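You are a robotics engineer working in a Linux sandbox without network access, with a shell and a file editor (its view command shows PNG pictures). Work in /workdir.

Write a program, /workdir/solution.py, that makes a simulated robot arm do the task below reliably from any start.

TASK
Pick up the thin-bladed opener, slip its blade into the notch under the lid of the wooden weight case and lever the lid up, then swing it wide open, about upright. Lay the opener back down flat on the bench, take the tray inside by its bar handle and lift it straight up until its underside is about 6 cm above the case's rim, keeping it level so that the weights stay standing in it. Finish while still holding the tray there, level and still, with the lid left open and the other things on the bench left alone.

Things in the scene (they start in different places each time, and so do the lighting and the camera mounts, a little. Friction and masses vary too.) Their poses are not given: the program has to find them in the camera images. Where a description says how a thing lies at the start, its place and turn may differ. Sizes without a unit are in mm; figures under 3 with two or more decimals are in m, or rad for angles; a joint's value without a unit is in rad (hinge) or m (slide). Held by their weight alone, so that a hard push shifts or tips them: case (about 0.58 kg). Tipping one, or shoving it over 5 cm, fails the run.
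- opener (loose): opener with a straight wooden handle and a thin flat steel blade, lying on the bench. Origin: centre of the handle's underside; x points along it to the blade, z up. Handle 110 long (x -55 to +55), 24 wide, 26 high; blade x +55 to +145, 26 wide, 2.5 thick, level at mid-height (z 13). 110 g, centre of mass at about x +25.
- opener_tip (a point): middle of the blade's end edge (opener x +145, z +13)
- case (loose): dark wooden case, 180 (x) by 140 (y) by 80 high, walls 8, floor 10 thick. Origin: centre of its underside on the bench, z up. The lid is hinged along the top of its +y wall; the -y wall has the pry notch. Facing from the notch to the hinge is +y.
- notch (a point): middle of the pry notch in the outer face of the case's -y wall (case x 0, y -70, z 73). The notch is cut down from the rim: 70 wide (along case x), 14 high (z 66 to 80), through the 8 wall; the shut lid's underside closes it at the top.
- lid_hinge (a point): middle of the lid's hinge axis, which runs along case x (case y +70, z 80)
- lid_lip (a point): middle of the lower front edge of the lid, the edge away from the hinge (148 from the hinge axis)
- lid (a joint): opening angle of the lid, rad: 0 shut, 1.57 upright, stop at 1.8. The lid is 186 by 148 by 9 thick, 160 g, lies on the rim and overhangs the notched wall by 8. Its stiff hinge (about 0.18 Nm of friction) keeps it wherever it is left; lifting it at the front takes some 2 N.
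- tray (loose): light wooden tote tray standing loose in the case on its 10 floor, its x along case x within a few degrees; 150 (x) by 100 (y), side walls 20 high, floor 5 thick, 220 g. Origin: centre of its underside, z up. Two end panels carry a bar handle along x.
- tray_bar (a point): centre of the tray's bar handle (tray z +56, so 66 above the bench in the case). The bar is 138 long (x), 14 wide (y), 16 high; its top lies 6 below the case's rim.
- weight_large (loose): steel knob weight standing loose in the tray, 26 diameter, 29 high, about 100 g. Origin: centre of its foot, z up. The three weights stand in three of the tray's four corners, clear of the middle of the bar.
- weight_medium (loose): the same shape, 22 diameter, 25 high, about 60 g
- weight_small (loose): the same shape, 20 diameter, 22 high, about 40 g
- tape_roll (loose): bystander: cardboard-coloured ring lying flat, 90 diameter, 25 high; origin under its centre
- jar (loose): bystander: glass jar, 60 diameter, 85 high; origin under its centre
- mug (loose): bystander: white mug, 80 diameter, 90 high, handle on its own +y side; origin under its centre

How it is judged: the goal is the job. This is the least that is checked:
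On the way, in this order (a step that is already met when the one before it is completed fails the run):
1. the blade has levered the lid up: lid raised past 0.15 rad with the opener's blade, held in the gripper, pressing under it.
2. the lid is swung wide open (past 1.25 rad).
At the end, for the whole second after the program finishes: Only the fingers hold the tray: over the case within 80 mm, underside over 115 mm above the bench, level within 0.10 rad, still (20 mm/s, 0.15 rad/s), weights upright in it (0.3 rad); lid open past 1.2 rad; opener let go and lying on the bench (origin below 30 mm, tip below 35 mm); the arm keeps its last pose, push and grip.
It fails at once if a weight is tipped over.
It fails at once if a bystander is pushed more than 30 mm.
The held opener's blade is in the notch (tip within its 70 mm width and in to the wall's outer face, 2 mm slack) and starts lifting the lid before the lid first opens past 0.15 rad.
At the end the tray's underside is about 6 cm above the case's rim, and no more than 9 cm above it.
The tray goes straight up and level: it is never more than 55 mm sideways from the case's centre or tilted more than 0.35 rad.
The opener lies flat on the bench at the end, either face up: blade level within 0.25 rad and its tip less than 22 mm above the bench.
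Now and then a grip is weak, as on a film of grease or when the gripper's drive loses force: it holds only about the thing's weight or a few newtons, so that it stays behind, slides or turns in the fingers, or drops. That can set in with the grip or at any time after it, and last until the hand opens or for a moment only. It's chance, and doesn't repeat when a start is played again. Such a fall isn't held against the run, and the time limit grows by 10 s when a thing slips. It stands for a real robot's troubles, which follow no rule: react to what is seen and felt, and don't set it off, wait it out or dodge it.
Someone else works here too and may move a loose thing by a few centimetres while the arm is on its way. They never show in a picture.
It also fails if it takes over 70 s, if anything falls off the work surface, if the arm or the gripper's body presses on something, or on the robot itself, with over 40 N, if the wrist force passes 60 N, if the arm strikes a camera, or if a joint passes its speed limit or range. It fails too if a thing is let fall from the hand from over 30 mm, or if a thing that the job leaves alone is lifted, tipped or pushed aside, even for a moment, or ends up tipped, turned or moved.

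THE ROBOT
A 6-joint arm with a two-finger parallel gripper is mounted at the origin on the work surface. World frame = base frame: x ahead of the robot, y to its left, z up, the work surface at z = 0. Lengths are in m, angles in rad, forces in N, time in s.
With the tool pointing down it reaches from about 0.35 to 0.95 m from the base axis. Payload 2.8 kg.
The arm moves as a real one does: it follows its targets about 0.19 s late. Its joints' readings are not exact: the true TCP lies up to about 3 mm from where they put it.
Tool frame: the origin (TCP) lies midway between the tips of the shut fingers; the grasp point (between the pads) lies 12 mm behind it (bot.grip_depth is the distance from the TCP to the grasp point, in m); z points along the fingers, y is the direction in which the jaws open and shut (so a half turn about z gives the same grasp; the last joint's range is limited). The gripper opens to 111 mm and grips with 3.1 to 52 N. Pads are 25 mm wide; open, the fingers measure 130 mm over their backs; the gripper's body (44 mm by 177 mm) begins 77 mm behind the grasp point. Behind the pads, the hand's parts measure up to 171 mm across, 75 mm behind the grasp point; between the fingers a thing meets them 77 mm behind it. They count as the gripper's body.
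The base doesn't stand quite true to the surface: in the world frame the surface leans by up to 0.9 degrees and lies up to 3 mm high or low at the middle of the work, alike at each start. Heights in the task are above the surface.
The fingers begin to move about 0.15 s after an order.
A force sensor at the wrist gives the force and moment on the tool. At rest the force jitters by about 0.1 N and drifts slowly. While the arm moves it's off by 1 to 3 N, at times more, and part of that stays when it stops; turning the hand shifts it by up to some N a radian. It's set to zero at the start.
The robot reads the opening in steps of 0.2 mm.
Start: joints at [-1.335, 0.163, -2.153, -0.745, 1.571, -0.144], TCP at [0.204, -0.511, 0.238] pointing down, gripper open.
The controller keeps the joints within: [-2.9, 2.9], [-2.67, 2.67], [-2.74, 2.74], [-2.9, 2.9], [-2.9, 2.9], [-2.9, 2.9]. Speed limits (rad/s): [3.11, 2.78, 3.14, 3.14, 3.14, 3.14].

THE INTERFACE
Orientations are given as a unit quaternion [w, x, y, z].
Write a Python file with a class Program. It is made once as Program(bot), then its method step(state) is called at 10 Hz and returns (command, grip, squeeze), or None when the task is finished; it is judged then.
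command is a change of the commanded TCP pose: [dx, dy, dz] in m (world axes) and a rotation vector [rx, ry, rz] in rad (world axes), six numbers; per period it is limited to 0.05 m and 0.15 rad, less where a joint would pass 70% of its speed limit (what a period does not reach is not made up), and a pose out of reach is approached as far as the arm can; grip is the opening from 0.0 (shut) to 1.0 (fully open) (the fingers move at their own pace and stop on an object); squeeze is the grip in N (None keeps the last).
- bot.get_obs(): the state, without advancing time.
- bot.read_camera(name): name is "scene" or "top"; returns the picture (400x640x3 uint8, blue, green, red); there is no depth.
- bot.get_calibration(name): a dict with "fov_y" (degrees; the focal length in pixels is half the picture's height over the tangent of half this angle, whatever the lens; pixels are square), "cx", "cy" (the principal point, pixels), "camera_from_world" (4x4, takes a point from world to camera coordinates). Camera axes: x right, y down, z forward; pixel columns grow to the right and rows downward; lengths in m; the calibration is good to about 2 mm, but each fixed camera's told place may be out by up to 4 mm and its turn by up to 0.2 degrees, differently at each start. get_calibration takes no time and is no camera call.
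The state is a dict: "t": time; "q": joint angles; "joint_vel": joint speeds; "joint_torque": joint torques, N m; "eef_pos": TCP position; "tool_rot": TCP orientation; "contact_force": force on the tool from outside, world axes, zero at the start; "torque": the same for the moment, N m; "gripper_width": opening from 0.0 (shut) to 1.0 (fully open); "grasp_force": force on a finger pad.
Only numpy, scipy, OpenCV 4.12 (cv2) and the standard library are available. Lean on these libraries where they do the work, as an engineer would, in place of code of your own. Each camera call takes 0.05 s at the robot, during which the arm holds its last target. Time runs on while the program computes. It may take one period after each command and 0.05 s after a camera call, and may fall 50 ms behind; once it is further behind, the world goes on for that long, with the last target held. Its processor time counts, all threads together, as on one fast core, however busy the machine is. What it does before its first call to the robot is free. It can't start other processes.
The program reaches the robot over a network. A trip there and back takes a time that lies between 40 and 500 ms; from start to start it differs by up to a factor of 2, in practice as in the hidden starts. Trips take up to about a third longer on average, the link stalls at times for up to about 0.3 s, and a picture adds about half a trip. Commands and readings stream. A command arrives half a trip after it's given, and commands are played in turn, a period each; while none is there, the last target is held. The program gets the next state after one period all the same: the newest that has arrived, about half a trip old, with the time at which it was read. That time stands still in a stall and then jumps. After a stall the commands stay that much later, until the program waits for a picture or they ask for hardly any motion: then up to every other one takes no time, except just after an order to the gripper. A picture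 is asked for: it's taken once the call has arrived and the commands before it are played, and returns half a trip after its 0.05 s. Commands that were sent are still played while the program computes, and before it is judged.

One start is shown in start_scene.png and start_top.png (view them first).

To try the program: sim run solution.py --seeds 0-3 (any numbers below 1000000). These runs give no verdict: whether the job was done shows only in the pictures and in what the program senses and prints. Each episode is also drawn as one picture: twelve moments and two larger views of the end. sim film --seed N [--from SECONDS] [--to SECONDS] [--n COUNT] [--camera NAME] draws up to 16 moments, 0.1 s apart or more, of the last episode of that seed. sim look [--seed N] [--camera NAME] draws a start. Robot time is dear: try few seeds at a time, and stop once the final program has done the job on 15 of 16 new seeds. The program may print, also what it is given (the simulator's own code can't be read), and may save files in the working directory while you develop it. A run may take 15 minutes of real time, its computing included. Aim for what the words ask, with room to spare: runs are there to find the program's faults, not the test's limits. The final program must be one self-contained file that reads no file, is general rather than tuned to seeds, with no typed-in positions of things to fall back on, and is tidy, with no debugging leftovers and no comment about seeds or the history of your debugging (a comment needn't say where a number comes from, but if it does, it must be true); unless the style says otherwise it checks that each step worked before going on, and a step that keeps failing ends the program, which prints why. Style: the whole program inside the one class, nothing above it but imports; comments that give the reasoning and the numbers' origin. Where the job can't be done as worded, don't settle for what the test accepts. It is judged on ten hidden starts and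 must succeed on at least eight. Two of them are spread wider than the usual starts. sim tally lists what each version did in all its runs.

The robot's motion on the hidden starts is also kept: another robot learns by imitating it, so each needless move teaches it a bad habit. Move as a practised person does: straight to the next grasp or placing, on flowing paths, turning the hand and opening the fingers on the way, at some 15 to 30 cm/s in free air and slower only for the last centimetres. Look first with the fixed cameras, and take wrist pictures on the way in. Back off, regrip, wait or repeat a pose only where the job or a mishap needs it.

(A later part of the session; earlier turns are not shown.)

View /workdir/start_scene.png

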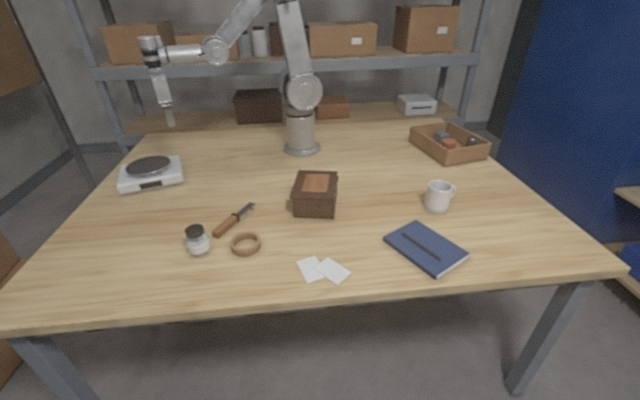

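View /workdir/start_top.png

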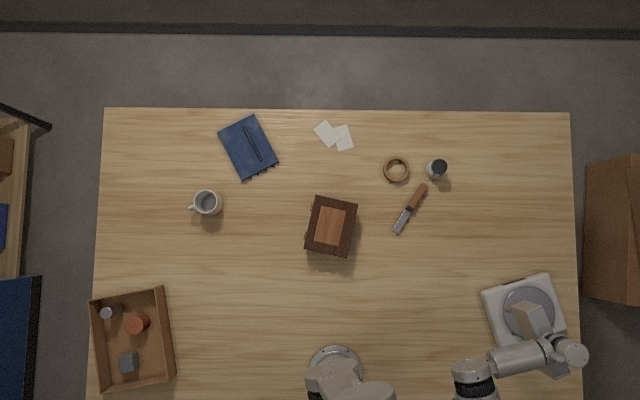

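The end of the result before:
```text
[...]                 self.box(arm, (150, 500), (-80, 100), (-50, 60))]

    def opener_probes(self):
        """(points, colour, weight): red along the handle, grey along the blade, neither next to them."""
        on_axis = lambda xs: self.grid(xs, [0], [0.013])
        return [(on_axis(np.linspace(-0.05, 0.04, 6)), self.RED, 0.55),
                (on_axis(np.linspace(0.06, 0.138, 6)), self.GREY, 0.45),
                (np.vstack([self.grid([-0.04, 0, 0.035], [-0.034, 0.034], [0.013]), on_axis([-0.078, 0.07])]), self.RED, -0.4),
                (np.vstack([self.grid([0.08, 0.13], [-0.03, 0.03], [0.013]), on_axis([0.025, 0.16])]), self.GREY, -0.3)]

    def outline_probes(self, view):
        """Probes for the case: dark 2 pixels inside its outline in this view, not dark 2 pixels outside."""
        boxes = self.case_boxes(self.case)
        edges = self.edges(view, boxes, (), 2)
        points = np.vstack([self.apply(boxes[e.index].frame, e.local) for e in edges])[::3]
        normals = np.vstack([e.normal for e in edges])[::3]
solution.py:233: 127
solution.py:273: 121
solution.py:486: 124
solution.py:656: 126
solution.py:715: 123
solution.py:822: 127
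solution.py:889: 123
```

```bash
cd /workdir && cat -n solution.py | sed -n 1,480p
```

```bash
cd /workdir && cat -n solution.py | sed -n 480,1000p
```

```text
     1	import itertools
     2	from types import SimpleNamespace
     3	
     4	import cv2
     5	import numpy as np
     6	from scipy.optimize import least_squares
     7	from scipy.spatial.transform import Rotation
     8	
     9	
    10	class Program:
    11	    """Levers the weight case open with the opener, lays the opener down and lifts the tray.
    12	
    13	    The job is a generator that yields one hand pose per period. A pose is (x, y, z, yaw, pitch,
    14	    roll) in the bench frame, whose z = 0 is the bench top; the case's pose has the lid angle as a
    15	    seventh number. The hand frame is the tool frame turned over: origin at the TCP, z up the
    16	    hand, y along the jaws. Things are found by fitting box models, with the sizes given in the
    17	    task, to their outlines in the two fixed cameras.
    18	    """
    19	
    20	    DT = 0.1
    21	    JAW = 0.111
    22	    # Bench height at the base and its slope along x and y. The lean is the same at every start;
    23	    # this plane was measured by touching the bench at five places and fits them within 0.4 mm.
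    24	    BENCH = (0.0022, -0.0018, -0.0037)
    25	    ARM_OFFSET = 0.079  # the arm's plane passes this far from the base axis (from the start pose)
    26	    UP = np.array([0, 0, 1.0, 0, 0, 0])
    27	    CORNERS = np.array(list(itertools.product((-1, 1), repeat=3)), float)
    28	    RED, GREY, DARK, LIGHT = range(4)  # colour maps: handle, steel, case, tray
    29	
    30	    TIP = np.array([0.145, 0, 0.013])
    31	    # TCP in the opener's frame: just behind the centre of mass (x 25 mm), and high enough for
    32	    # the gripper's body (88 mm above the TCP) to pass over the 90 mm things on the bench.
    33	    HANDLE_GRIP = np.array([0.022, 0, 0.007])
    34	    HINGE = np.array([0, 0.070, 0.080])
    35	    # The tip bears on the lid this far from the hinge, i.e. 20 mm in from the wall's outer face.
    36	    PRY_RADIUS = 0.120
    37	    # The gripper's body reaches 88.5 mm to either side and the hinge is only 70 mm from the bar,
    38	    # so the lid has to lean back a little: to just short of its stop at 1.8 rad.
    39	    LID_GOAL, LID_ENOUGH = 1.76, 1.62
    40	    # TCP heights for the tray: 13 mm down the bar (58 to 74 mm), then 130 mm higher, which
    41	    # takes the underside from the case's floor (10 mm) to 60 mm above the rim (80 mm).
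    42	    BAR_GRIP, TRAY_LIFT = 0.061, 0.130
    43	    # Against the bench the arm builds up some 30 N per mm. Things are therefore set down with a
    44	    # soft grip, which lets them slide and turn in the fingers instead.
    45	    FIRM, SOFT = 50.0, 8.0
    46	    FAST, SLOW = 0.28, 0.06
    47	
    48	    class Failed(Exception):
    49	        """A step cannot be done; the message says why."""
    50	
    51	    def __init__(self, bot):
    52	        self.bot = bot
    53	        height, slope_x, slope_y = self.BENCH
    54	        self.world_from_bench = self.frame([0, 0, height, 0, -slope_x, slope_y])
    55	        self.shift = {"top": np.zeros(3), "scene": np.zeros(3)}  # corrections to the cameras' places
    56	        self.state = bot.get_obs()
    57	        self.home = self.target = self.hand_pose()
    58	        self.pace = 0.0  # the speed at which the last move ended
    59	        self.opening, self.squeeze = self.JAW, self.FIRM
    60	        self.case = self.opener = self.tray = None
    61	        self.lid_at_most = 0.0  # bound on the lid angle, from how far the blade has gone
    62	        self.hold = None  # the hand's frame as seen from the thing that it holds
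    63	        self.camera_error = np.zeros(3)  # where the top camera sees a thing, less where the arm finds it
    64	        self.balance = 0.0  # the loaded tray's centre of mass along its bar
    65	        # A misread picture would be misread again after a fresh grip, whereas slips seldom repeat:
    66	        # so each slip that is only seen, not felt, makes the next one need plainer evidence.
    67	        self.doubt = 1
    68	        self.tall = self.clutter = None  # distance maps of the other things on the bench
    69	        self.script = self.job()
    70	
    71	    def step(self, state):
    72	        self.state = state
    73	        try:
    74	            pose = next(self.script)
    75	        except StopIteration:
    76	            return None
    77	        except self.Failed as why:
    78	            print("Stopped:", why)
    79	            return None
    80	        old, new = (self.world_from_bench @ self.frame(p) for p in (self.target, pose))
    81	        self.target = pose
    82	        turn = Rotation.from_matrix(new[:3, :3] @ old[:3, :3].T).as_rotvec()
    83	        return np.r_[new[:3, 3] - old[:3, 3], turn], self.opening / self.JAW, self.squeeze
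    84	
    85	    # ------------------------------------------------------------------ the job
    86	
    87	    def job(self):
    88	        self.survey(self.see())
    89	        # Any mishap with the opener has the same cure: get it flat on the bench and grip it afresh.
    90	        for _ in range(6):
    91	            firm = yield from self.pick_opener()
    92	            if self.on_edge():
    93	                yield from self.roll_opener_flat()
    94	                continue
    95	            if firm and self.case[6] < self.LID_ENOUGH:
    96	                yield from self.open_lid()
    97	            flat = yield from self.put_opener_down()
    98	            if flat and self.case[6] >= self.LID_ENOUGH:
    99	                break
   100	        else:
   101	            raise self.Failed("six tries have not left the lid open and the opener flat on the bench")
   102	        for _ in range(4):
   103	            if (yield from self.lift_tray()):
   104	                print("Done: the lid is open, the opener lies on the bench and the tray is held up.")
   105	                return
   106	        raise self.Failed("four tries have not left the tray firm and level in the fingers")
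   107	
   108	    def pick_opener(self):
   109	        """Grasp the handle from above. True if it is held firmly."""
   110	        grasp = self.handle_grasp()
   111	        self.opening = self.handle_opening()
   112	        astride = np.linalg.norm(self.apply(np.linalg.inv(self.frame(grasp)), self.target[:3])[1:]) < 0.012
   113	        legs = [(grasp, self.SLOW, 0)]
   114	        if not astride:
   115	            far = np.linalg.norm((grasp - self.target)[:2]) > 0.08 or self.target[2] < 0.04
   116	            # Look again from just above the handle: it may have been moved in the meantime.
   117	            yield from self.move(*self.hop(grasp + 0.05 * self.UP, max(0.115, grasp[2] + 0.06) if far else 0))
   118	            if not self.track_opener(self.see()):
   119	                yield from self.search_for_opener()
   120	                return False
   121	            before, grasp, self.opening = grasp, self.handle_grasp(), self.handle_opening()
   122	            legs = [(grasp + 0.02 * self.UP, 0.15, 0.005), (grasp, self.SLOW, 0)]
   123	            if np.linalg.norm((grasp - before)[:2]) > 0.01:
   124	                legs.insert(0, (grasp + 0.042 * self.UP, 0.15, 0.012))
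   125	        if not (yield from self.move(*legs, guard=self.bump_guard())):
   126	            print("The fingers met something on the way to the handle.")
   127	            yield from self.search_for_opener()
   128	            return False
   129	        yield from self.close(self.FIRM)
   130	        # The jaws centre and align the handle, which leaves only its height, tilt and place along them.
   131	        offset = self.pose_of(np.linalg.inv(self.frame(self.opener)) @ self.frame(self.hand_pose()))
   132	        self.hold = self.frame([offset[0], 0, offset[2], np.pi * round(offset[3] / np.pi), offset[4], 0])
   133	        yield from self.draw_blade_out()
   134	        return self.gripping(0.024)
   135	
   136	    def open_lid(self):
   137	        """Work the lid with the blade, then look at how far it has come and how the opener sits."""
   138	        trouble = yield from self.pry()
   139	        if trouble:
   140	            print(trouble)
   141	        if self.holding():
   142	            yield from self.wait(0.1)
   143	            views = self.see()
   144	            self.track_case(views)
   145	            self.track_hold(views)
   146	            yield from self.draw_blade_out()
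   147	
   148	    def pry(self):
   149	        """Slip the blade under the lid, lever it up and swing it open. Returns what went wrong, if anything."""
   150	        legs = self.carry(self.plan_pry()[0])
   151	        if not (yield from self.move(*legs, guard=lambda: not self.gripping(0.024))):
   152	            return "The grip on the opener has given way."
   153	        yield from self.wait(0.1)
   154	        views = self.see()
   155	        self.track_case(views)
   156	        if not self.track_hold(views):
   157	            self.doubt += 1
   158	            return "The opener has slipped in the fingers."
   159	
   160	        self.measure_camera_error(views[0])
   161	        outside, inside, *arc = self.plan_pry()
   162	        lid, rest = self.case[6], self.state["torque"]
   163	        legs = (outside + 0.35 * (inside - outside), 0.15, 0.01), (inside, self.SLOW if lid < 0.3 else 0.12, 0)
   164	        # 0.35 Nm at the wrist is about 1.5 N on the tip, too little to push the case away.
   165	        blocked = lambda: np.linalg.norm(self.state["torque"] - rest) > 0.35 or not self.gripping(0.024)
   166	        if not (yield from self.move(*legs, guard=blocked, stop=False)):
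   167	            return "The blade did not slip in freely."
   168	
   169	        legs = [(pose, 0.07 if count < 3 else 0.14, 0.005) for count, pose in enumerate(arc)]
   170	        swung = yield from self.move(*legs, guard=self.lid_guard(rest, lid))
   171	        self.lid_at_most = min(1.8, max(lid, self.tip_angle(self.target)) + 0.25)
   172	        return None if swung else "The blade lost the lid."
   173	
   174	    def lid_guard(self, rest, start):
   175	        """Trips when the wrist stops feeling the lid on the blade, or feels far too much.
   176	
   177	        Logged moments about the hinge's direction, with 0.02 Nm of noise: 0.3 Nm as the lid lifts,
   178	        0.7 Nm at half swing, 0.5 Nm at 1.3 rad. Tilting the loaded hand adds 0.4 Nm per rad.
   179	        """
   180	        hinge, loads, light = self.frame(self.case)[:3, 0], [0.0], [False]
   181	
   182	        def guard():
   183	            hand = self.hand_pose()
   184	            loads.append((rest - self.state["torque"]) @ hinge - 0.4 * abs(hand[4]))
   185	            peak = np.minimum(loads[1:], loads[:-1]).max()
   186	            light.append(start + 0.08 < self.tip_angle(hand) < 1.35 and loads[-1] < max(0.1, 0.45 * peak))
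   187	            return all(light[-2:]) or loads[-1] > 1.6 or not self.gripping(0.024)
   188	        return guard
   189	
   190	    def draw_blade_out(self):
   191	        """If the blade is under a lid that is not yet upright, draw it out along its own line."""
   192	        opener = np.linalg.inv(self.frame(self.case)) @ self.held(self.target)
   193	        tip, blade = self.apply(opener, self.TIP), opener[:3, 0]
   194	        under = abs(tip[0]) < 0.1 and -0.095 < tip[1] < 0.08 and self.tip_angle(self.target) < self.case[6] + 0.08
   195	        if self.holding() and under and self.case[6] < 1.4:
   196	            back = -self.frame(self.case)[:3, :3] @ (blade * [1, 1, blade[2] < 0])  # never downwards
   197	            length = min((tip[1] + 0.1) / max(blade[1], 0.1), 0.12)
   198	            yield from self.move((self.target + np.r_[back * length, 0, 0, 0], 0.15, 0))
   199	
   200	    def put_opener_down(self):
   201	        """Lay the opener on the bench, or find it if it has left the fingers. True if it lies flat."""
   202	        if self.opening > 0:
   203	            return False
   204	        if self.holding() and self.target[2] > 0.012:
   205	            yield from self.lay_opener()
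   206	        if self.holding():
   207	            self.opener = self.pose_of(self.held(self.target)) * [1, 1, 0, 1, 0, 0]
   208	            flat = abs(self.width() - 0.024) < 0.001
   209	            self.opening = 0.050
   210	            yield from self.wait(0.2)
   211	            views = self.see()  # while the fingers open
   212	            if self.track_opener(views):
   213	                self.track_case(views)
   214	                self.track_tray(views)
   215	                return flat
   216	        print("The opener has got away.")
   217	        self.opening = 0.070
   218	        yield from self.search_for_opener()
   219	        return False
   220	
   221	    def lay_opener(self):
   222	        """Carry the held opener to a free spot and lower it onto the bench."""
   223	        yaw = np.pi * round(self.pose_of(self.hold)[3] / np.pi)
   224	        hold = self.frame([*self.HANDLE_GRIP, yaw, 0, 0])
   225	        place = self.free_spot(hold)
   226	        # If the opener has turned in the fingers, its low end lands first; the hand then goes down
   227	        # on an arc about that end, which turns it flat again.
   228	        tilt = self.pose_of(self.frame([0, 0, 0, yaw, 0, 0]) @ np.linalg.inv(self.hold))[4]
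   229	        arm = 0.123 if tilt > 0 else -0.077  # from the fingers to the tip, or to the handle's end
   230	        landing = [self.hand_at(place @ self.frame([arm * (1 - np.cos(a)), 0, arm * np.sin(a), 0, 0, 0]) @ hold)
   231	                   + 0.001 * self.UP for a in (np.linspace(tilt, 0, 6) if abs(tilt) > 0.15 else [0])]
   232	        low = landing[-1] + 0.005 * self.UP
   233	        legs = [*self.carry(landing[0] + 0.022 * self.UP), *[(pose, 0.1, 0.005) for pose in landing[:-1]], (low, self.SLOW, 0)]
   234	        if (yield from self.move(*legs, guard=lambda: not self.holding(), stop=False)):
   235	            # Soften only now: should it slip out, the fingers are already down on both sides of it.
   236	            self.squeeze = self.SOFT
   237	            yield from self.move((landing[-1], self.SLOW, 0))
   238	            self.hold = hold
   239	
   240	    def roll_opener_flat(self):
   241	        """Turn over an opener that has fallen onto its side.
   242	
   243	        The hand cannot lie down next to the bench, but the handle tips by itself beyond 0.83 rad
   244	        (26 mm by 24 mm). Held by the upright blade, it can be rolled that far about its lower edge.
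   245	        """
   246	        print("The opener lies on its side.")
   247	        if self.target[2] > 0.012 or self.leaning_room(self.held(self.target)).max() < 0.04:
   248	            yield from self.lay_opener()
   249	        opener = self.frame(self.pose_of(self.held(self.target)) * [1, 1, 0, 1, 0, 0])
   250	        side = (-1, 1)[np.argmax(self.leaning_room(opener))]
   251	        yaw = np.pi * round(self.pose_of(self.hold)[3] / np.pi)
   252	
   253	        def rolled(angle, away=0.0, up=0.0):
   254	            edge = opener @ self.frame([0, side * (0.013 + away), up, 0, 0, -side * angle])
   255	            return self.hand_at(edge @ self.frame([0.078, -side * 0.013, 0.013, yaw, 0, 0]))
   256	        yield from self.release()
   257	        yield from self.move((rolled(0), 0.12, 0))
   258	        yield from self.close(2 * self.SOFT)
   259	        # At 0.88 rad the gripper's body is 6 mm off the bench. It has to be met with the edge down.
   260	        yield from self.move(*[(rolled(angle, 0, -0.001), 0.2 if angle < 0.7 else 0.08, 0.005)
   261	                               for angle in np.linspace(0.11, 0.88, 8)])
   262	        yield from self.wait(0.3)
   263	        # Barely open and leave sideways, so that the upper finger nudges the blade on over.
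   264	        self.opening = 0.007
   265	        yield from self.wait(0.1)
   266	        yield from self.move((rolled(0.88, 0.04), self.SLOW, 0.005), (rolled(0.7, 0.05, 0.04), 0.2, 0.02),
   267	                             (rolled(0, 0.01, 0.05), 0.25, 0))
   268	        self.opener = self.pose_of(opener @ self.frame([0, side * 0.025, 0, 0, 0, 0]))
   269	
   270	    def search_for_opener(self):
   271	        """Lift the arm out of the cameras' way and look for the opener wherever it has come to rest."""
   272	        homeward = (self.home - self.target)[:2]
   273	        aside = np.r_[self.target[:2] + homeward * 0.25 / max(0.25, np.linalg.norm(homeward)), 0.2, self.target[3], 0, 0]
   274	        yield from self.move(*self.hop(aside, 0.14))
   275	        views = self.see()
   276	        self.track_case(views)
   277	        self.find_opener(views)
   278	
   279	    def lift_tray(self):
   280	        """Grasp the bar and lift the tray. True if it then hangs firm and level in the fingers."""
   281	        self.opening = 0.050
   282	        grasp = self.bar_grasp()
   283	        legs = [(grasp, self.SLOW, 0)]
   284	        if np.linalg.norm((grasp - self.target)[:2]) > 0.02:
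   285	            # Come in from the front, below the lid's top edge, and look again 30 mm short of the bar.
   286	            before = self.frame(self.case)
   287	            front = grasp + np.r_[-0.03 * before[:3, 1], 0, 0, 0] + 0.05 * self.UP
   288	            yield from self.move(*self.hop(front, front[2] + 0.005))
   289	            self.track_case(self.see())
   290	            self.tray = self.pose_of(self.frame(self.case) @ np.linalg.inv(before) @ self.frame(self.tray))
   291	            grasp = self.bar_grasp()
   292	            legs = [(grasp + 0.035 * self.UP, 0.15, 0.02), (grasp, self.SLOW, 0)]
   293	        if not (yield from self.move(*legs, guard=self.bump_guard())):
   294	            print("The hand met something on the way to the bar.")
   295	            yield from self.search_for_tray()
   296	            return False
   297	        # Tighten by stages, so that the leaning jaws do not jerk the tray.
   298	        yield from self.close(self.SOFT)
   299	        self.squeeze = 20.0
   300	        yield self.target
   301	        yield from self.close(self.FIRM)
   302	        if not self.gripping(0.014):
   303	            print("The grip on the bar is not sound.")
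   304	            yield from self.release()
   305	            return False
   306	        offset = self.pose_of(np.linalg.inv(self.frame(self.tray)) @ self.frame(self.hand_pose()))
   307	        self.hold = self.frame([offset[0], 0, offset[2], 0, 0, 0])
   308	
   309	        # The lid leans away, so after 40 mm there is room for the hand to stand upright.
   310	        upright = grasp * [1, 1, 1, 1, 0, 0]
   311	        legs = (upright + 0.04 * self.UP, 0.08, 0.01), (upright + self.TRAY_LIFT * self.UP, 0.14, 0)
   312	        if (yield from self.move(*legs, guard=lambda: not self.gripping(0.014))):
   313	            yield from self.wait(0.2)
   314	            views = self.see()
   315	            self.track_case(views)
   316	            if self.case[6] < 1.3:
   317	                raise self.Failed("the lid has not stayed open")
   318	            if not self.track_held_tray(views):
   319	                self.doubt += 1
   320	            elif self.gripping(0.014):
   321	                return True
   322	
   323	        risen = self.target[2] - grasp[2]
   324	        if self.width() < 0.011:
   325	            print("The tray has slipped out of the fingers.")
   326	        else:
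   327	            print("The tray is not held firmly and level; setting it down to grip again.")
   328	            # A tilted tray hangs off to one side: centre it over the case until it is below the rim.
   329	            hanging = self.pose_of(self.held(self.target))
   330	            centred = upright + np.r_[self.tray[:2] - hanging[:2], 0, 0, 0, 0] * (abs(hanging[4]) > 0.05)
   331	            legs = [(centred + height * self.UP, 0.12, 0.01) for height in (0.11, 0.06) if height < risen]
   332	            if risen > 0.012:
   333	                legs += [(grasp + 0.009 * self.UP, 0.07, 0)]
   334	                yield from self.move(*legs, guard=lambda: self.width() < 0.011)
   335	            if self.width() >= 0.011:
   336	                self.squeeze = self.SOFT
   337	                yield from self.move((grasp + 0.001 * self.UP, 0.04, 0), guard=self.bump_guard())
   338	        yield from self.release()
   339	        if risen > 0.05:
   340	            yield from self.search_for_tray()
   341	        return False
   342	
   343	    def search_for_tray(self):
   344	        """Move the hand out in front of the case, from where the top camera can see into it."""
   345	        aside = self.hand_at(self.frame(self.case) @ self.frame([0, -0.22, 0.13, 0, 0, 0]))
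   346	        yield from self.move(*self.hop(aside, 0.13))
   347	        views = self.see()
   348	        self.track_case(views)
   349	        self.track_tray(views)
   350	
   351	    # ------------------------------------------------------------------ where the hand goes
   352	
   353	    def handle_grasp(self):
   354	        """Of the two grasps half a turn apart, the one with less turning up to the notch."""
   355	        def cost(grasp):
   356	            half_turns = round((grasp[3] - self.opener[3]) / np.pi)
   357	            pry = self.hand_at(self.frame([*self.case[:3], self.case[3] + np.pi * (0.5 + half_turns), 0, 0]))
   358	            past_limit = abs(grasp[3] - self.wrist_centre(grasp)) > 2.7
   359	            return abs(grasp[3] - self.target[3]) + abs(pry[3] - grasp[3]) + 10 * past_limit
   360	        pad = self.apply(self.frame(self.opener), self.HANDLE_GRIP)
   361	        pad[2] = max(pad[2], self.HANDLE_GRIP[2] + 0.012 * abs(self.opener[4]))
   362	        opener = self.frame([*pad, self.opener[3], np.clip(self.opener[4], -0.5, 0.5), 0])
   363	        grasp = min((self.hand_at(opener @ self.frame([0, 0, 0, yaw, 0, 0])) for yaw in (0, np.pi)), key=cost)
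   364	        if self.elbow_room([grasp])[0] < -0.01:
   365	            raise self.Failed("the opener lies too close to the base to be reached")
   366	        return grasp
   367	
   368	    def handle_opening(self):
   369	        """23 mm to spare on either side of the handle; less if the 10 mm fingers would meet the case."""
   370	        pad = self.apply(np.linalg.inv(self.frame(self.case)) @ self.frame(self.opener), self.HANDLE_GRIP)
   371	        gap = np.linalg.norm(np.maximum(np.abs(pad[:2]) - [0.093, 0.078], 0))
   372	        return np.clip(2 * (gap - 0.013), 0.038, 0.070)
   373	
   374	    def on_lid(self, angle):
   375	        """Case y and z of the tip when the blade's upper face (1.25 mm above it) bears on the lid."""
   376	        return self.HINGE[1:] + self.PRY_RADIUS * np.array([-np.cos(angle), np.sin(angle)]) - [0, 0.00125]
   377	
   378	    def under_lid(self):
   379	        """Where the tip comes in: 7 mm under the lid, which with the lid shut is mid-notch."""
   380	        angle = max(0, self.case[6] - 0.08)  # a part-open lid's angle is measured to within this
   381	        return self.on_lid(angle) + [0, 0.00125] - 0.007 * np.array([np.sin(angle), np.cos(angle)])
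   382	
   383	    def held(self, hand):
   384	        """Frame of the held thing for a hand pose, or for an array of them."""
   385	        return self.frame(hand) @ np.linalg.inv(self.hold)
   386	
   387	    def tip_angle(self, hand):
   388	        """The lid angle at which the lid would rest on the held opener's tip."""
   389	        tip = self.apply(np.linalg.inv(self.frame(self.case)) @ self.held(hand), self.TIP) - self.HINGE
   390	        return np.arctan2(tip[2], -tip[1])
   391	
   392	    def blade_at(self, tip, lift, skew):
   393	        """Hand pose that puts the tip at case (0, y, z), the blade tilted up by lift and turned by skew."""
   394	        blade = self.frame(self.case) @ self.frame([0, *tip, np.pi / 2 + skew, -lift, 0])
   395	        return self.hand_at(blade @ self.frame([*-self.TIP, 0, 0, 0]) @ self.hold)
   396	
   397	    def pry_poses(self, skew):
   398	        """Hand poses in front of the case, with the tip under the lid, and along the lid's swing."""
   399	        lid, inside = self.case[6], self.under_lid()
   400	        # The tip first stops 42 mm short of the lid's lip for a last look, clear even of a moved case.
   401	        poses = [self.blade_at([-0.120, inside[1]], 0, skew), self.blade_at(inside, 0, skew)]
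   402	        # It then follows the lid's own arc, so it does not slide and the case is not dragged. At
   403	        # first the blade tilts up by 0.2 rad, as a lever, while the handle stays low.
   404	        for angle in np.linspace(lid + 0.03, self.LID_GOAL, 18):
   405	            poses.append(self.blade_at(self.on_lid(angle), min(0.2, 0.6 * (angle - lid)),
   406	                                       skew * np.clip(1.7 - angle, 0, 1)))
   407	        return np.array(poses)
   408	
   409	    def plan_pry(self):
   410	        """Come in square to the wall, unless a tall thing or the elbow's limit is in the handle's way.
   411	
   412	        At a skew of 0.5 rad the blade still has 9 mm to spare in the notch.
   413	        """
   414	        best = None
   415	        for skew in (0, 0.15, -0.15, 0.3, -0.3, 0.4, -0.4, 0.5, -0.5):
   416	            poses = self.pry_poses(skew)
   417	            spare = min(self.room(self.tall, self.held(poses[:2])).min() - 0.03, self.elbow_room(poses).min())
   418	            if best is None or spare > best[0]:
   419	                best = spare, poses
   420	            if spare > 0.005:
   421	                break
   422	        return best[1]
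   423	
   424	    def free_spot(self, hold):
   425	        """The opener's frame at a clear place in front of the case, with little detour."""
   426	        poses = self.grid(np.arange(-0.21, 0.1, 0.03), np.arange(-0.39, -0.22, 0.03), [0],
   427	                          np.pi / 2 + np.arange(-0.4, 1.7, 0.4), [0], [0])
   428	        frames = self.frame(self.case) @ self.frame(poses)
   429	        hands = (frames @ hold)[:, :2, 3]
   430	        # 55 mm from the opener's axis leaves room for the open fingers and for a thing moved a little.
   431	        room = np.minimum(self.room(self.clutter, frames), self.room_to_case(frames) - 0.005)
   432	        reach = np.linalg.norm(hands, axis=1)
   433	        cost = (np.linalg.norm(hands - self.case[:2], axis=1) + 0.02 * np.abs(poses[:, 3] - 2.3)
   434	                + 10 * np.maximum(0, 0.055 - room) + (reach < 0.41) + (reach > 0.80))
   435	        return frames[np.argmin(cost)]
   436	
   437	    def bar_grasp(self):
   438	        """Hand pose on the bar, leaning just enough to keep the gripper's body 5 mm off the lid.
   439	
   440	        It is over the centre of mass, so that the tray hangs level even in a poor grip.
   441	        """
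   442	        case = self.frame(self.case)
   443	        tray = self.pose_of(np.linalg.inv(case) @ self.frame(self.tray))
   444	        x = tray[0] + self.balance - self.camera_error @ case[:3, 0]
   445	        # The tray has 12 mm of play: closing the jaws may draw it to 4 mm in front of the middle.
   446	        y = np.clip(tray[1], -0.007, -0.004)
   447	        # The body's edge is 88.5 mm to the side of the TCP and 88.5 mm above it.
   448	        lid_y = self.HINGE[1] + (self.BAR_GRIP + 0.0885 - self.HINGE[2]) * np.tan(self.case[6] - np.pi / 2)
   449	        lean = np.clip((y + 0.0885 + 0.005 - lid_y) / 0.1, 0, 0.12)
   450	        return self.hand_at(case @ self.frame([x, y, self.BAR_GRIP, 0, 0, lean]))
   451	
   452	    def leaning_room(self, opener):
   453	        """Clearance for a hand that leans over to the opener's right, and to its left."""
   454	        rooms = []
   455	        for side in (-1, 1):
   456	            frames = opener @ self.frame(self.grid([0.04], side * np.arange(0.05, 0.26, 0.04), [0], [0], [0], [0]))
   457	            room = min(self.room(self.clutter, frames[:4]).min(), self.room(self.tall, frames).min(),
   458	                       self.room_to_case(frames).min())
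   459	            # Leaning towards the base would bring the forearm down to the bench.
   460	            inward = -side * opener[:2, 1] @ opener[:2, 3] / np.linalg.norm(opener[:2, 3])
   461	            rooms.append(min(room, 0.1) if inward < 0.6 else -1)
   462	        return np.array(rooms)
   463	
   464	    def hop(self, goal, height):
   465	        """Legs of a rounded path to the goal that keeps the TCP at least at the given height between."""
   466	        legs = []
   467	        for end in (self.target, goal):
   468	            if end[2] < height - 0.01:
   469	                legs.append((end + (height - end[2]) * self.UP, self.FAST, 0.6 * (height - end[2])))
   470	        return legs + [(goal, 0.2 if legs and goal[2] < height - 0.01 else self.FAST, 0)]
   471	
   472	    def carry(self, goal):
   473	        """Legs that take the held opener to the goal: low if the way is clear, else over everything."""
   474	        frames = self.held(np.linspace(self.target, goal, 15))
   475	        ends = self.apply(frames[-1], [[-0.055, 0, 0], self.TIP])
   476	        hanging = goal[2] - ends[:, 2].min()
   477	        clear = self.room(self.tall, frames).min() > 0.035 and self.room_to_case(frames).min() > 0.035
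   478	        return self.hop(goal, hanging + (0.045 if clear else 0.105))
   479	
   480	    def room(self, distances, frames):
```

```text
   480	    def room(self, distances, frames):
   481	        """Least distance from the opener's axis to a thing in a distance map, for each frame."""
   482	        axis = self.apply(frames, self.grid(np.linspace(-0.055, 0.145, 9), [0], [0]))
   483	        return self.sample(distances, (axis[..., 1::-1] + [0.8, 0]) / 0.005).min(axis=1)
   484	
   485	    def room_to_case(self, frames):
   486	        axis = self.apply(np.linalg.inv(self.frame(self.case)) @ frames, self.grid(np.linspace(-0.055, 0.145, 9), [0], [0]))
   487	        return np.linalg.norm(np.maximum(np.abs(axis[..., :2]) - [0.093, 0.078], 0), axis=2).min(axis=1)
   488	
   489	    # ------------------------------------------------------------------ moving and feeling
   490	
   491	    def move(self, *legs, guard=None, stop=True):
   492	        """Follow legs of (pose, speed, corner radius) in one flowing move. False if the guard trips.
   493	
   494	        With stop=False the move ends at the slow speed, for the next one to carry on from.
   495	        """
   496	        scale = np.array([1, 1, 1, 0.22, 0.22, 0.22])  # m per rad: keeps turns under 0.15 rad a period
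   497	        accel = 0.7
   498	        length = lambda change: np.linalg.norm(change * scale, axis=-1) + 1e-9
   499	        points, speeds = [self.target[None]], [[self.pace]]
   500	        u = np.linspace(0, 1, 21)[1:, None]
   501	        for (corner, speed, radius), following in itertools.zip_longest(legs, legs[1:]):
   502	            start = points[-1][-1]
   503	            enter = corner + (start - corner) * min(radius / length(start - corner), 1) * (following is not None)
   504	            points.append(start + u * (enter - start))
   505	            speeds.append(np.full(len(u), speed))
   506	            if following:
   507	                leave = corner + (following[0] - corner) * min(radius / length(following[0] - corner), 0.5)
   508	                points.append((1 - u) ** 2 * enter + 2 * u * (1 - u) * corner + u ** 2 * leave)
   509	                speeds.append(np.linspace(speed, following[1], len(u)))
   510	        points, speeds = np.vstack(points), np.concatenate(speeds)
   511	        # Go round what is too close to the base: the controller would lose that part of the move.
   512	        for _ in range(3):
   513	            short = np.maximum(0, -self.elbow_room(points[1:]))[:, None]
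   514	            points[1:, :2] *= 1 + short / np.linalg.norm(points[1:, :2], axis=1, keepdims=True)
   515	        distinct = np.r_[True, length(np.diff(points, axis=0)) > 1e-7]
   516	        points, speeds = points[distinct], speeds[distinct]
   517	        if len(points) < 3:
   518	            return True
   519	        steps = length(np.diff(points, axis=0))
   520	        heading = np.diff(points, axis=0) / steps[:, None]
   521	        curvature = length(np.diff(heading, axis=0)) * 2 / (steps[1:] + steps[:-1])
   522	        speeds[1:-1] = np.minimum(speeds[1:-1], np.sqrt(1.5 * accel / curvature))
   523	        self.pace = speeds[-1] = 0 if stop else self.SLOW
   524	        along = np.r_[0, np.cumsum(steps)]
   525	        speeds = np.sqrt((speeds ** 2 + 2 * accel * np.abs(along[:, None] - along)).min(axis=1))
   526	        times = np.r_[0, np.cumsum(2 * steps / (speeds[1:] + speeds[:-1]))]
   527	        for now in np.linspace(0, times[-1], int(np.ceil(times[-1] / self.DT)) + 1)[1:]:
   528	            yield np.array([np.interp(now, times, column) for column in points.T])
   529	            if guard and guard():
   530	                # The target is some 0.3 s ahead of what was felt: take it back to that place.
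   531	                self.pace, back = 0, self.hand_pose() - self.target
   532	                count = int(length(back) / 0.03) + 1
   533	                for _ in range(count):
   534	                    yield self.target + back / count
   535	                return False
   536	        return True
   537	
   538	    def wait(self, seconds):
   539	        for _ in range(round(seconds / self.DT)):
   540	            yield self.target
   541	
   542	    def close(self, squeeze):
   543	        """Shut the jaws and wait until the pads feel the grip, or meet, or it is plain that neither will be."""
   544	        self.opening, self.squeeze = 0.0, squeeze
   545	        for _ in range(12):
   546	            yield self.target
   547	            if self.state["grasp_force"] > 0.7 * squeeze or self.width() < 0.001:
   548	                return
   549	
   550	    def release(self):
   551	        self.opening = 0.050
   552	        for _ in range(10):
   553	            yield self.target
   554	            if self.width() > 0.032:
   555	                return
   556	
   557	    def bump_guard(self):
   558	        """Trips on 8 N, well clear of the 1 to 3 N by which the sensor is off in motion."""
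   559	        rest = self.state["contact_force"]
   560	        return lambda: np.linalg.norm(self.state["contact_force"] - rest) > 8
   561	
   562	    def width(self):
   563	        return self.state["gripper_width"] * self.JAW
   564	
   565	    def holding(self):
   566	        return self.opening == 0 and 0.018 < self.width() < 0.038
   567	
   568	    def on_edge(self):
   569	        """The handle is 24 mm wide and 26 mm high, so the jaws tell whether it lies on its side."""
   570	        return self.holding() and 0.025 < self.width() < 0.028
   571	
   572	    def gripping(self, thickness):
   573	        return abs(self.width() - thickness) < 0.004 and self.state["grasp_force"] > 0.5 * self.squeeze
   574	
   575	    def hand_pose(self):
   576	        tool = np.eye(4)
   577	        tool[:3, :3] = Rotation.from_quat(self.state["tool_rot"], scalar_first=True).as_matrix() * [1, -1, -1]
   578	        tool[:3, 3] = self.state["eef_pos"]
   579	        return self.hand_at(np.linalg.solve(self.world_from_bench, tool))
   580	
   581	    def wrist_centre(self, pose):
   582	        """Hand yaw with the last joint at zero."""
   583	        return np.arctan2(pose[1], pose[0]) - np.arcsin(self.ARM_OFFSET / np.hypot(pose[0], pose[1]))
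   584	
   585	    def elbow_room(self, poses):
   586	        """How far the hand poses are from folding the elbow to its limit, in m; negative past it.
   587	
   588	        Link sizes are fitted to logged joint readings: joint 5 is 232 mm above the TCP, joint 4 is
   589	        219 mm behind that, and it can come within 166 mm of the shoulder, which is 297 mm up.
   590	        """
   591	        up = self.frame(poses)[:, :3, 2]
   592	        wrist = np.asarray(poses)[:, :3] + 0.232 * up
   593	        radius = np.linalg.norm(wrist[:, :2], axis=1)
   594	        lean = np.arcsin(np.sum(up[:, :2] * wrist[:, :2], axis=1) / radius)
   595	        out = np.sqrt(radius ** 2 - self.ARM_OFFSET ** 2) - 0.219 * np.cos(lean)
   596	        return np.hypot(out, wrist[:, 2] + 0.219 * np.sin(lean) - 0.297) - 0.168
   597	
   598	    def hand_at(self, frame):
   599	        """A hand frame as a pose whose yaw is counted so that no move crosses the last joint's limit."""
   600	        pose = self.pose_of(frame)
   601	        pose[3] -= 2 * np.pi * round((pose[3] - self.wrist_centre(pose)) / (2 * np.pi))
   602	        return pose
   603	
   604	    # ------------------------------------------------------------------ finding things
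   605	
   606	    def survey(self, views):
   607	        """Find the case and the opener, and map what else stands on the bench."""
   608	        self.find_case(views)
   609	        self.find_opener(views)
   610	        top = views[0]
   611	        cells = self.grid(np.arange(220) * 0.005, np.arange(320) * 0.005 - 0.8, [0.03])
   612	        pixels = self.project(top, cells).reshape(220, 320, 2)
   613	        known = self.cover(top, self.case_boxes(self.case) + self.opener_boxes(self.opener)) | top.hidden
   614	        other = self.sample(cv2.dilate(known, np.ones((11, 11), np.uint8)), pixels) == 0
   615	        # The jar and the mug are grey; the ring has nearly the bench's colour, but unlike a
   616	        # shadow it makes narrow dark or red lines.
   617	        grey = self.sample(top.maps[self.GREY], pixels) > 0.5
   618	        lines = cv2.morphologyEx(top.maps[self.DARK] + 0.5 * top.maps[self.RED], cv2.MORPH_TOPHAT, np.ones((7, 7)))
   619	        self.tall, self.clutter = (0.005 * cv2.distanceTransform(np.uint8(~(thing & other)), cv2.DIST_L2, 5)
   620	                                   for thing in (grey, grey | (self.sample(lines, pixels) > 0.33)))
   621	
   622	    def find_case(self, views):
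   623	        top = views[0]
   624	        red = cv2.morphologyEx(np.uint8(top.maps[self.RED] > 0.3), cv2.MORPH_CLOSE, np.ones((3, 3), np.uint8))
   625	        red = cv2.morphologyEx(red, cv2.MORPH_OPEN, np.ones((11, 11), np.uint8))
   626	        blobs = [cv2.minAreaRect(np.float32(self.unproject(top, contour[:, 0], 0.089)[:, :2]))
   627	                 for contour in cv2.findContours(red, cv2.RETR_EXTERNAL, cv2.CHAIN_APPROX_NONE)[0]]
   628	        misfit = lambda blob: abs(max(blob[1]) - 0.186) + abs(min(blob[1]) - 0.148)
   629	        if not blobs or misfit(min(blobs, key=misfit)) > 0.1:
   630	            raise self.Failed("no lid-sized red-brown thing is in the top picture")
   631	        centre, size, degrees = min(blobs, key=misfit)
   632	        # The outline leaves half a turn open; the notch is taken to face the robot's right, not its left.
   633	        yaw = (np.radians(degrees + 90 * (size[0] < size[1])) + np.pi / 2) % np.pi - np.pi / 2
   634	        self.case = np.array([*centre, 0, yaw, 0, 0, 0])
   635	        self.track_case(views[:1])
   636	        # Each camera's told pose is some mm out. Shift both to agree on the case, trusting the
   637	        # scene camera less along x, which it sees foreshortened.
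   638	        seen = [self.case, self.fit(views[1:], self.case_boxes, self.case, [0.01, 0.01, 0, 0, 0, 0, 0])[0]]
   639	        self.case = seen[0] + (seen[1] - seen[0]) * [0.3, 0.55, 0, 0, 0, 0, 0]
   640	        for view, pose in zip(views, seen):
   641	            self.shift[view.name] = (pose - self.case)[:3]
   642	            self.aim(view)
   643	
   644	    def track_case(self, views):
   645	        """Update the case's pose, allowing for a shift of some cm, and the lid angle if it can have changed."""
   646	        def agreement(lid):
   647	            boxes = self.case_boxes(np.r_[self.case[:6], lid])
   648	            return sum(np.sum(edge.weight - 0.6) for view in views for edge in self.edges(view, boxes, (), 1.5))
   649	        if self.lid_at_most > 0 and self.case[6] < self.LID_ENOUGH:
   650	            self.case[6] = max(np.arange(0, self.lid_at_most, 0.08), key=agreement)
   651	        shifts = np.arange(-0.06, 0.061, 0.0075)
   652	        poses = self.case[:6] + self.grid(shifts, shifts, [0], np.arange(-0.3, 0.31, 0.1), [0], [0])
   653	        frames = self.frame(poses)
   654	        score = sum(self.match(view, frames, self.outline_probes(view)) for view in views)
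   655	        guess = np.r_[poses[score.argmax()], self.case[6]]
   656	        self.case, quality = self.fit(views, self.case_boxes, guess, [0.01, 0.01, 0, 0.1, 0, 0, 0.1 * (self.lid_at_most > 0)])
   657	        self.case[6] = max(self.case[6], 0)
   658	        if quality < 0.3:
   659	            raise self.Failed("the case cannot be made out in the pictures")
   660	
   661	    def find_opener(self, views):
   662	        """Search the whole reach: every narrow red spot may be the handle, every narrow grey one the blade."""
   663	        top, case = views[0], self.case_boxes(self.case)
   664	        poses = []
   665	        for colour, x in ((self.RED, 0.0), (self.GREY, 0.1)):
   666	            narrow = cv2.morphologyEx(np.clip(top.maps[colour], 0, 1), cv2.MORPH_TOPHAT, np.ones((13, 13), np.uint8))
   667	            narrow = (cv2.blur(narrow, (3, 3)) * (top.hidden == 0))[::3, ::3]
   668	            pixels = np.argwhere(narrow > 0.25)
   669	            spots = self.unproject(top, 3 * pixels[:, ::-1], 0.02)
   670	            within = (spots[:, 0] > 0.25) & (np.abs(spots[:, 1]) < 0.62) & (np.linalg.norm(spots, axis=1) < 0.95)
   671	            spots = spots[within][np.argsort(-narrow[tuple(pixels.T)][within])[:200]]
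   672	            for yaw in np.arange(48) * np.pi / 24:
   673	                poses.append(np.c_[spots[:, :2] - x * np.array([np.cos(yaw), np.sin(yaw)]),
   674	                                   np.tile([0, yaw, 0, 0], (len(spots), 1))])
   675	        poses = np.vstack(poses)
   676	        if not len(poses):
   677	            raise self.Failed("the opener is nowhere to be seen")
   678	        pose = poses[self.match(top, self.frame(poses), self.opener_probes()).argmax()]
   679	        # It may have fallen onto something: try heights along the top camera's ray, and tilts.
   680	        middle = self.apply(self.frame(pose), [0.045, 0, 0.013])
   681	        tries = self.grid(np.arange(0, 0.1, 0.006), np.arange(-0.9, 0.91, 0.1), [-0.01, 0, 0.01])
   682	        tries = tries[tries[:, 0] + 0.008 > 0.1 * np.abs(np.sin(tries[:, 1]))]  # both ends above the bench
   683	        ray = (top.eye - middle) / (top.eye - middle)[2]
   684	        frames = self.frame([[*(middle + height * ray), pose[3], pitch, 0] for height, pitch, _ in tries])
   685	        frames[:, :3, 3] += (frames[:, :3, :3] @ [-0.045, 0, -0.013]) + tries[:, 2:] * frames[:, :3, 0]
   686	        score = sum(self.match(view, frames, self.opener_probes()) for view in views) / 2
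   687	        flat = (tries[:, 0] == 0) & (np.abs(tries[:, 1]) < 0.01)
   688	        best = np.argmax(score + 0.12 * flat)
   689	        if score[best] < 0.25:
   690	            raise self.Failed("the opener is nowhere to be seen")
   691	        spread = [0.01, 0.01, 0, 0.1, 0, 0] if flat[best] else [0.01, 0.01, 0.01, 0.1, 0.1, 0]
   692	        self.opener, _ = self.fit(views, self.opener_boxes, self.pose_of(frames[best]), spread, case)
   693	
   694	    def track_opener(self, views):
   695	        """Update the resting opener's pose, allowing for a shift of some cm. False if it is not there."""
   696	        shifts = np.arange(-0.06, 0.061, 0.006)
   697	        poses = self.opener + self.grid(shifts, shifts, [0], np.arange(-0.48, 0.49, 0.12), [0], [0])
   698	        frames = self.frame(poses)
   699	        score = sum(self.match(view, frames, self.opener_probes()) for view in views) / 2
   700	        pose, _ = self.fit(views, self.opener_boxes, poses[score.argmax()], [0.01, 0.01, 0, 0.1, 0, 0],
   701	                           self.case_boxes(self.case))
   702	        # The hand hides most of it from above, so the earlier, clearer sighting stands unless it has moved.
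   703	        if np.linalg.norm((pose - self.opener)[:2]) > 0.007 or abs(pose[3] - self.opener[3]) > 0.12:
   704	            self.opener = pose
   705	        return score.max() > 0.2
   706	
   707	    def track_hold(self, views):
< truncated lines 229-284 >
...gripped)
   764	        scores = []
   765	        for view, box in itertools.product(views, boxes):
   766	            _, points, _, normal, clear = self.trace(view, box, creases=True)
   767	            for other in boxes[1:]:
   768	                clear &= self.ray_entry(view.eye, points, other, -0.001) > 0.999
   769	            if clear.any():
   770	                pixels = self.project(view, self.apply(moves, points[clear][::2]))
   771	                sides = [self.sample(view.maps[self.LIGHT], pixels + side * normal[clear][::2]) for side in (-0.8, 0.8)]
   772	                scores.append(np.tanh(np.abs(sides[0] - sides[1]) / 0.25))
   773	        score = np.hstack(scores).mean(axis=1)
   774	        level = np.abs(slips[:, 4]) < 0.07
   775	        best = np.argmax(score * (1 + 0.04 * self.doubt * level))
   776	        self.hold = pad @ np.linalg.inv(self.frame(slips[best] * [0, 0, 1, 0, 1, 0])) @ np.linalg.inv(pad) @ self.hold
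   777	        return level[best]
   778	
   779	    # ------------------------------------------------------------------ models (sizes in mm)
   780	
   781	    def box(self, frame, x, y, z, colour=None):
   782	        span = np.array([x, y, z]) / 1000
   783	        centred = frame.copy()
   784	        centred[:3, 3] = self.apply(frame, span.mean(axis=1))
   785	        return SimpleNamespace(frame=centred, half=(span[:, 1] - span[:, 0]) / 2, colour=colour)
   786	
   787	    def case_boxes(self, pose):
   788	        case = self.frame(pose)
   789	        lid = case @ self.frame([*self.HINGE, 0, 0, -pose[6]])
   790	        return [self.box(case, (-90, 90), (-70, 70), (0, 80), self.DARK),
   791	                self.box(lid, (-93, 93), (-148, 0), (0, 9), self.DARK)]
   792	
   793	    def opener_boxes(self, pose):
   794	        opener = self.frame(pose)  # the pictures show a dark ferrule on the handle's last 14 mm
   795	        return [self.box(opener, (-55, 41), (-12, 12), (0, 26), self.RED),
   796	                self.box(opener, (41, 55), (-12, 12), (0, 26), self.DARK),
   797	                self.box(opener, (55, 145), (-13, 13), (11.75, 14.25), self.GREY)]
   798	
   799	    def tray_boxes(self, pose):
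   800	        tray = self.frame(pose)  # the end panels' width is taken from pictures
   801	        return [self.box(tray, (-75, 75), (-50, 50), (0, 20), self.LIGHT),
   802	                self.box(tray, (-69, 69), (-7, 7), (48, 64), self.LIGHT),
   803	                self.box(tray, (-75, -69), (-20, 20), (20, 64), self.LIGHT),
   804	                self.box(tray, (69, 75), (-20, 20), (20, 64), self.LIGHT)]
   805	
   806	    def robot_boxes(self, pose):
   807	        """Generous boxes round the fingers, the gripper's body and the forearm, sized from pictures."""
   808	        hand, gap = self.frame(pose), self.width() * 500
   809	        wrist = self.apply(hand, [0, 0, 0.30])
   810	        arm = self.frame([*wrist, np.arctan2(-wrist[1], -wrist[0]), 0, 0])
   811	        return [self.box(hand, (-18, 18), (gap - 3, gap + 16), (-4, 90)),
   812	                self.box(hand, (-18, 18), (-gap - 16, 3 - gap), (-4, 90)),
   813	                self.box(hand, (-28, 28), (-95, 95), (82, 190)),
   814	                self.box(arm, (-40, 170), (-45, 45), (-110, 60)),
   815	                self.box(arm, (150, 500), (-80, 100), (-50, 60))]
   816	
   817	    def opener_probes(self):
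   818	        """(points, colour, weight): red along the handle, grey along the blade, neither next to them."""
   819	        on_axis = lambda xs: self.grid(xs, [0], [0.013])
   820	        return [(on_axis(np.linspace(-0.05, 0.04, 6)), self.RED, 0.55),
   821	                (on_axis(np.linspace(0.06, 0.138, 6)), self.GREY, 0.45),
   822	                (np.vstack([self.grid([-0.04, 0, 0.035], [-0.034, 0.034], [0.013]), on_axis([-0.078, 0.07])]), self.RED, -0.4),
   823	                (np.vstack([self.grid([0.08, 0.13], [-0.03, 0.03], [0.013]), on_axis([0.025, 0.16])]), self.GREY, -0.3)]
   824	
   825	    def outline_probes(self, view):
   826	        """Probes for the case: dark 2 pixels inside its outline in this view, not dark 2 pixels outside."""
   827	        boxes = self.case_boxes(self.case)
   828	        edges = self.edges(view, boxes, (), 2)
   829	        points = np.vstack([self.apply(boxes[e.index].frame, e.local) for e in edges])[::3]
   830	        normals = np.vstack([e.normal for e in edges])[::3]
   831	        if not len(points):
   832	            return []
   833	        depth = points @ view.P[2, :3] + view.P[2, 3]
   834	        outward = 2 * depth[:, None] * normals @ np.linalg.inv(view.P[:, :3])[:, :2].T
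   835	        back = np.linalg.inv(self.frame(self.case))
   836	        return [(self.apply(back, points - side * outward), self.DARK, side) for side in (1, -1)]
   837	
   838	    # ------------------------------------------------------------------ pictures
   839	
   840	    def see(self):
   841	        return [self.look("top"), self.look("scene")]
   842	
   843	    def look(self, name):
   844	        """Take a picture and turn it into colour maps that are 0 on the bench and near 1 on their thing."""
   845	        image = cv2.GaussianBlur(self.bot.read_camera(name).astype(np.float32), (0, 0), 0.7) + 4
   846	        self.state = self.bot.get_obs()
   847	        view = SimpleNamespace(name=name, calibration=self.bot.get_calibration(name), hand=self.hand_pose())
   848	        self.aim(view)
   849	        view.hidden = self.cover(view, self.robot_boxes(view.hand))
   850	        # The bench's median colour stands for the lighting.
   851	        bench = self.project(view, self.grid(np.linspace(0.3, 0.8, 20), np.linspace(-0.5, 0.5, 30), [0]))
   852	        b0, g0, r0 = np.median(self.sample(image, bench[None])[0], axis=0)
   853	        b, g, r = cv2.split(image)
   854	        # Colour ratios ignore shadows; the difference in hue also ignores gloss. The divisors are
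   855	        # the things' typical contrasts in the pictures.
   856	        hue = (r - g - (g - b) * (r0 - g0) / (g0 - b0)) / g0
   857	        red = np.log(r / g * g0 / r0) / 0.28 + hue / 0.2
   858	        grey = np.log(b / b0 / np.sqrt(r * g / (r0 * g0))) / 0.3
   859	        # Brightness is sharper than colour in these cameras, so it carries the case's and tray's edges.
   860	        dark = 1.6 * (1 - g / g0) + 0.3 * red
   861	        view.maps = [red, grey, dark, 1 - dark]
   862	        return view
   863	
   864	    def aim(self, view):
   865	        cal = view.calibration
   866	        focal = 200 / np.tan(np.radians(cal["fov_y"]) / 2)
   867	        camera = cal["camera_from_world"] @ self.world_from_bench @ self.frame([*self.shift[view.name], 0, 0, 0])
   868	        view.P = np.array([[focal, 0, cal["cx"]], [0, focal, cal["cy"]], [0, 0, 1]]) @ camera[:3]
   869	        view.eye = np.linalg.inv(camera)[:3, 3]
   870	
   871	    def cover(self, view, boxes):
   872	        mask = np.zeros((400, 640), np.uint8)
   873	        for box in boxes:
   874	            corners = self.project(view, self.apply(box.frame, self.CORNERS * box.half))
   875	            cv2.fillConvexPoly(mask, cv2.convexHull(np.int32(np.round(corners))), 1)
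   876	        return mask
   877	
   878	    def match(self, view, frames, probes):
   879	        """Coarse score of many candidate frames.
   880	
   881	        What the robot hides counts as weak evidence, and so does red on the case, which is red anyway.
   882	        """
   883	        score = np.zeros(len(frames))
   884	        cameras = np.float32(view.P @ frames)
   885	        case = self.cover(view, self.case_boxes(self.case))
   886	        for points, colour, weight in probes:
   887	            unknown = view.hidden | case if colour == self.RED else view.hidden
   888	            evidence = np.where(unknown, np.float32(0.3), np.clip(view.maps[colour], 0, 1))
   889	            seen = (cameras.reshape(-1, 4) @ np.float32(np.c_[points, np.ones(len(points))].T)).reshape(len(frames), 3, -1)
   890	            values = cv2.remap(evidence, seen[:, 0] / seen[:, 2], seen[:, 1] / seen[:, 2], cv2.INTER_LINEAR)
   891	            score += weight * values.mean(axis=1)
   892	        return score
   893	
   894	    def trace(self, view, box, creases=False):
   895	        """Points along the box's outline in this view (and its other visible edges, if creases).
   896	
   897	        Returns them in the box's frame and in the bench frame, their pixels, the outward normals in
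   898	        the picture, and which of them the robot leaves in sight.
   899	        """
   900	        eye = self.apply(np.linalg.inv(box.frame), view.eye)
   901	        local, along = [], []
   902	        for axis, side_b, side_c in itertools.product(range(3), (-1, 1), (-1, 1)):
   903	            b, c = (axis + 1) % 3, (axis + 2) % 3
   904	            faces_seen = int(side_b * eye[b] > box.half[b]) + int(side_c * eye[c] > box.half[c])
   905	            if box.half[axis] > 0.006 and (faces_seen == 1 or creases and faces_seen):
   906	                # Short edges get more than their share: they alone fix a long thing's place along itself.
   907	                line = np.zeros((max(int(box.half[axis] / 0.004), 6), 3))
   908	                line[:, axis] = np.linspace(-1, 1, len(line)) * (box.half[axis] - 0.005)
   909	                line[:, b], line[:, c] = side_b * box.half[b], side_c * box.half[c]
   910	                local.append(line)
   911	                along.append(np.tile(np.eye(3)[axis] * 0.001, (len(line), 1)))
   912	        local, along = np.vstack(local), np.vstack(along)
   913	        points = self.apply(box.frame, local)
   914	        pixels = self.project(view, points)
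   915	        tangent = self.project(view, self.apply(box.frame, local + along)) - pixels
   916	        normal = tangent[:, ::-1] * [1, -1] / np.linalg.norm(tangent, axis=1, keepdims=True)
   917	        normal *= np.sign(np.sum(normal * (pixels - self.project(view, box.frame[:3, 3])), axis=1))[:, None]
   918	        return local, points, pixels, normal, self.sample(view.hidden, pixels[None])[0] == 0
   919	
   920	    def edges(self, view, boxes, others, reach):
   921	        """For points on the boxes' visible outline, find within reach (pixels) where their colour ends."""
   922	        found = []
   923	        offsets = np.arange(-reach - 1, reach + 1.01, 0.5)
   924	        for index, box in enumerate(boxes):
   925	            local, points, pixels, normal, clear = self.trace(view, box)
   926	            for other in others:
   927	                clear &= self.ray_entry(view.eye, points, other, 0) > 0.995
   928	            for other in boxes:
   929	                # No edge can be measured where a part meets a dark one, whose colour is mostly noise.
   930	                if other is not box and other.colour == self.DARK:
   931	                    clear &= np.isinf(self.ray_entry(view.eye, points, other, 0.002))
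   932	            profile = self.sample(view.maps[box.colour], pixels[:, None] + offsets[:, None] * normal[:, None])
   933	            drop = profile[:, :-4] - profile[:, 4:]
   934	            peak = np.argmax(drop * (1 - 0.3 * (offsets[2:-2] / reach) ** 2), axis=1)
   935	            share = np.maximum(drop, 0) ** 2 * (np.abs(np.arange(drop.shape[1]) - peak[:, None]) <= 3)
   936	            offset = share @ offsets[2:-2] / (share.sum(axis=1) + 1e-9)
   937	            weight = np.clip(drop[np.arange(len(peak)), peak] / 0.3 - 0.5, 0, 1)
   938	            found.append(SimpleNamespace(view=view, index=index, local=local[clear], normal=normal[clear],
   939	                                         pixels=(pixels + offset[:, None] * normal)[clear], weight=weight[clear]))
   940	        return found
   941	
   942	    def fit(self, views, model, guess, spread, others=()):
   943	        """Refine the guess until the outlines of model(pose) lie on the pictures' edges.
   944	
   945	        spread says how far each number is likely to be off (0: fixed). Blur makes things look a
   946	        little fatter or thinner, so each view gets an allowance for that. Returns the pose and the
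   947	        share of the outline that found an edge within a pixel.
   948	        """
   949	        guess, spread = np.array(guess, float), np.array(spread, float)
   950	        free = spread > 0
   951	
   952	        def pose(x):
   953	            result = guess.copy()
   954	            result[free] += x[:-len(views)] * spread[free]
   955	            return result
   956	
   957	        def misses(x):
   958	            boxes = model(pose(x))
   959	            fatter = {view.name: 0.3 * allowance for view, allowance in zip(views, x[-len(views):])}
   960	            return np.concatenate([
   961	                np.sum((self.project(e.view, self.apply(boxes[e.index].frame, e.local)) - e.pixels) * e.normal, axis=1)
   962	                + fatter[e.view.name] for e in edges])
   963	
   964	        x = np.zeros(free.sum() + len(views))
   965	        unit = np.eye(len(x))
   966	        for reach in (4, 2.5, 2):
   967	            edges = [edge for view in views for edge in self.edges(view, model(pose(x)), others, reach)]
   968	            weight = np.concatenate([edge.weight for edge in edges])
   969	            miss = misses(x)
   970	            slope = np.column_stack([(misses(x + 0.01 * d) - miss) / 0.01 for d in unit])
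   971	            change = least_squares(lambda d: np.r_[weight * (miss + slope @ d), 0.5 * (x + d)], np.zeros(len(x)),
   972	                                   lambda d: np.vstack([weight[:, None] * slope, 0.5 * unit]),
   973	                                   loss="cauchy", f_scale=reach / 4, max_nfev=10).x
   974	            x = x + change
   975	        return pose(x), np.sum(weight * (np.abs(miss + slope @ change) < 1)) / max(len(weight), 20)
   976	
   977	    # ------------------------------------------------------------------ geometry
   978	
   979	    @staticmethod
   980	    def frame(pose):
   981	        """4x4 frame of a pose, or a stack of them for an array of poses."""
   982	        pose = np.asarray(pose, float)
   983	        result = np.zeros(pose.shape[:-1] + (4, 4))
   984	        result[..., :3, :3] = Rotation.from_euler("ZYX", pose[..., 3:6]).as_matrix()
   985	        result[..., :3, 3], result[..., 3, 3] = pose[..., :3], 1
   986	        return result
   987	
   988	    @staticmethod
   989	    def pose_of(frame):
   990	        return np.r_[frame[:3, 3], Rotation.from_matrix(frame[:3, :3]).as_euler("ZYX")]
   991	
   992	    @staticmethod
   993	    def apply(frame, points):
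   994	        origin = frame[:3, 3] if frame.ndim == 2 else frame[:, None, :3, 3]
   995	        return np.asarray(points) @ np.swapaxes(frame[..., :3, :3], -1, -2) + origin
   996	
   997	    @staticmethod
   998	    def grid(*axes):
   999	        return np.stack(np.meshgrid(*axes, indexing="ij"), -1).reshape(-1, len(axes))
  1000
```

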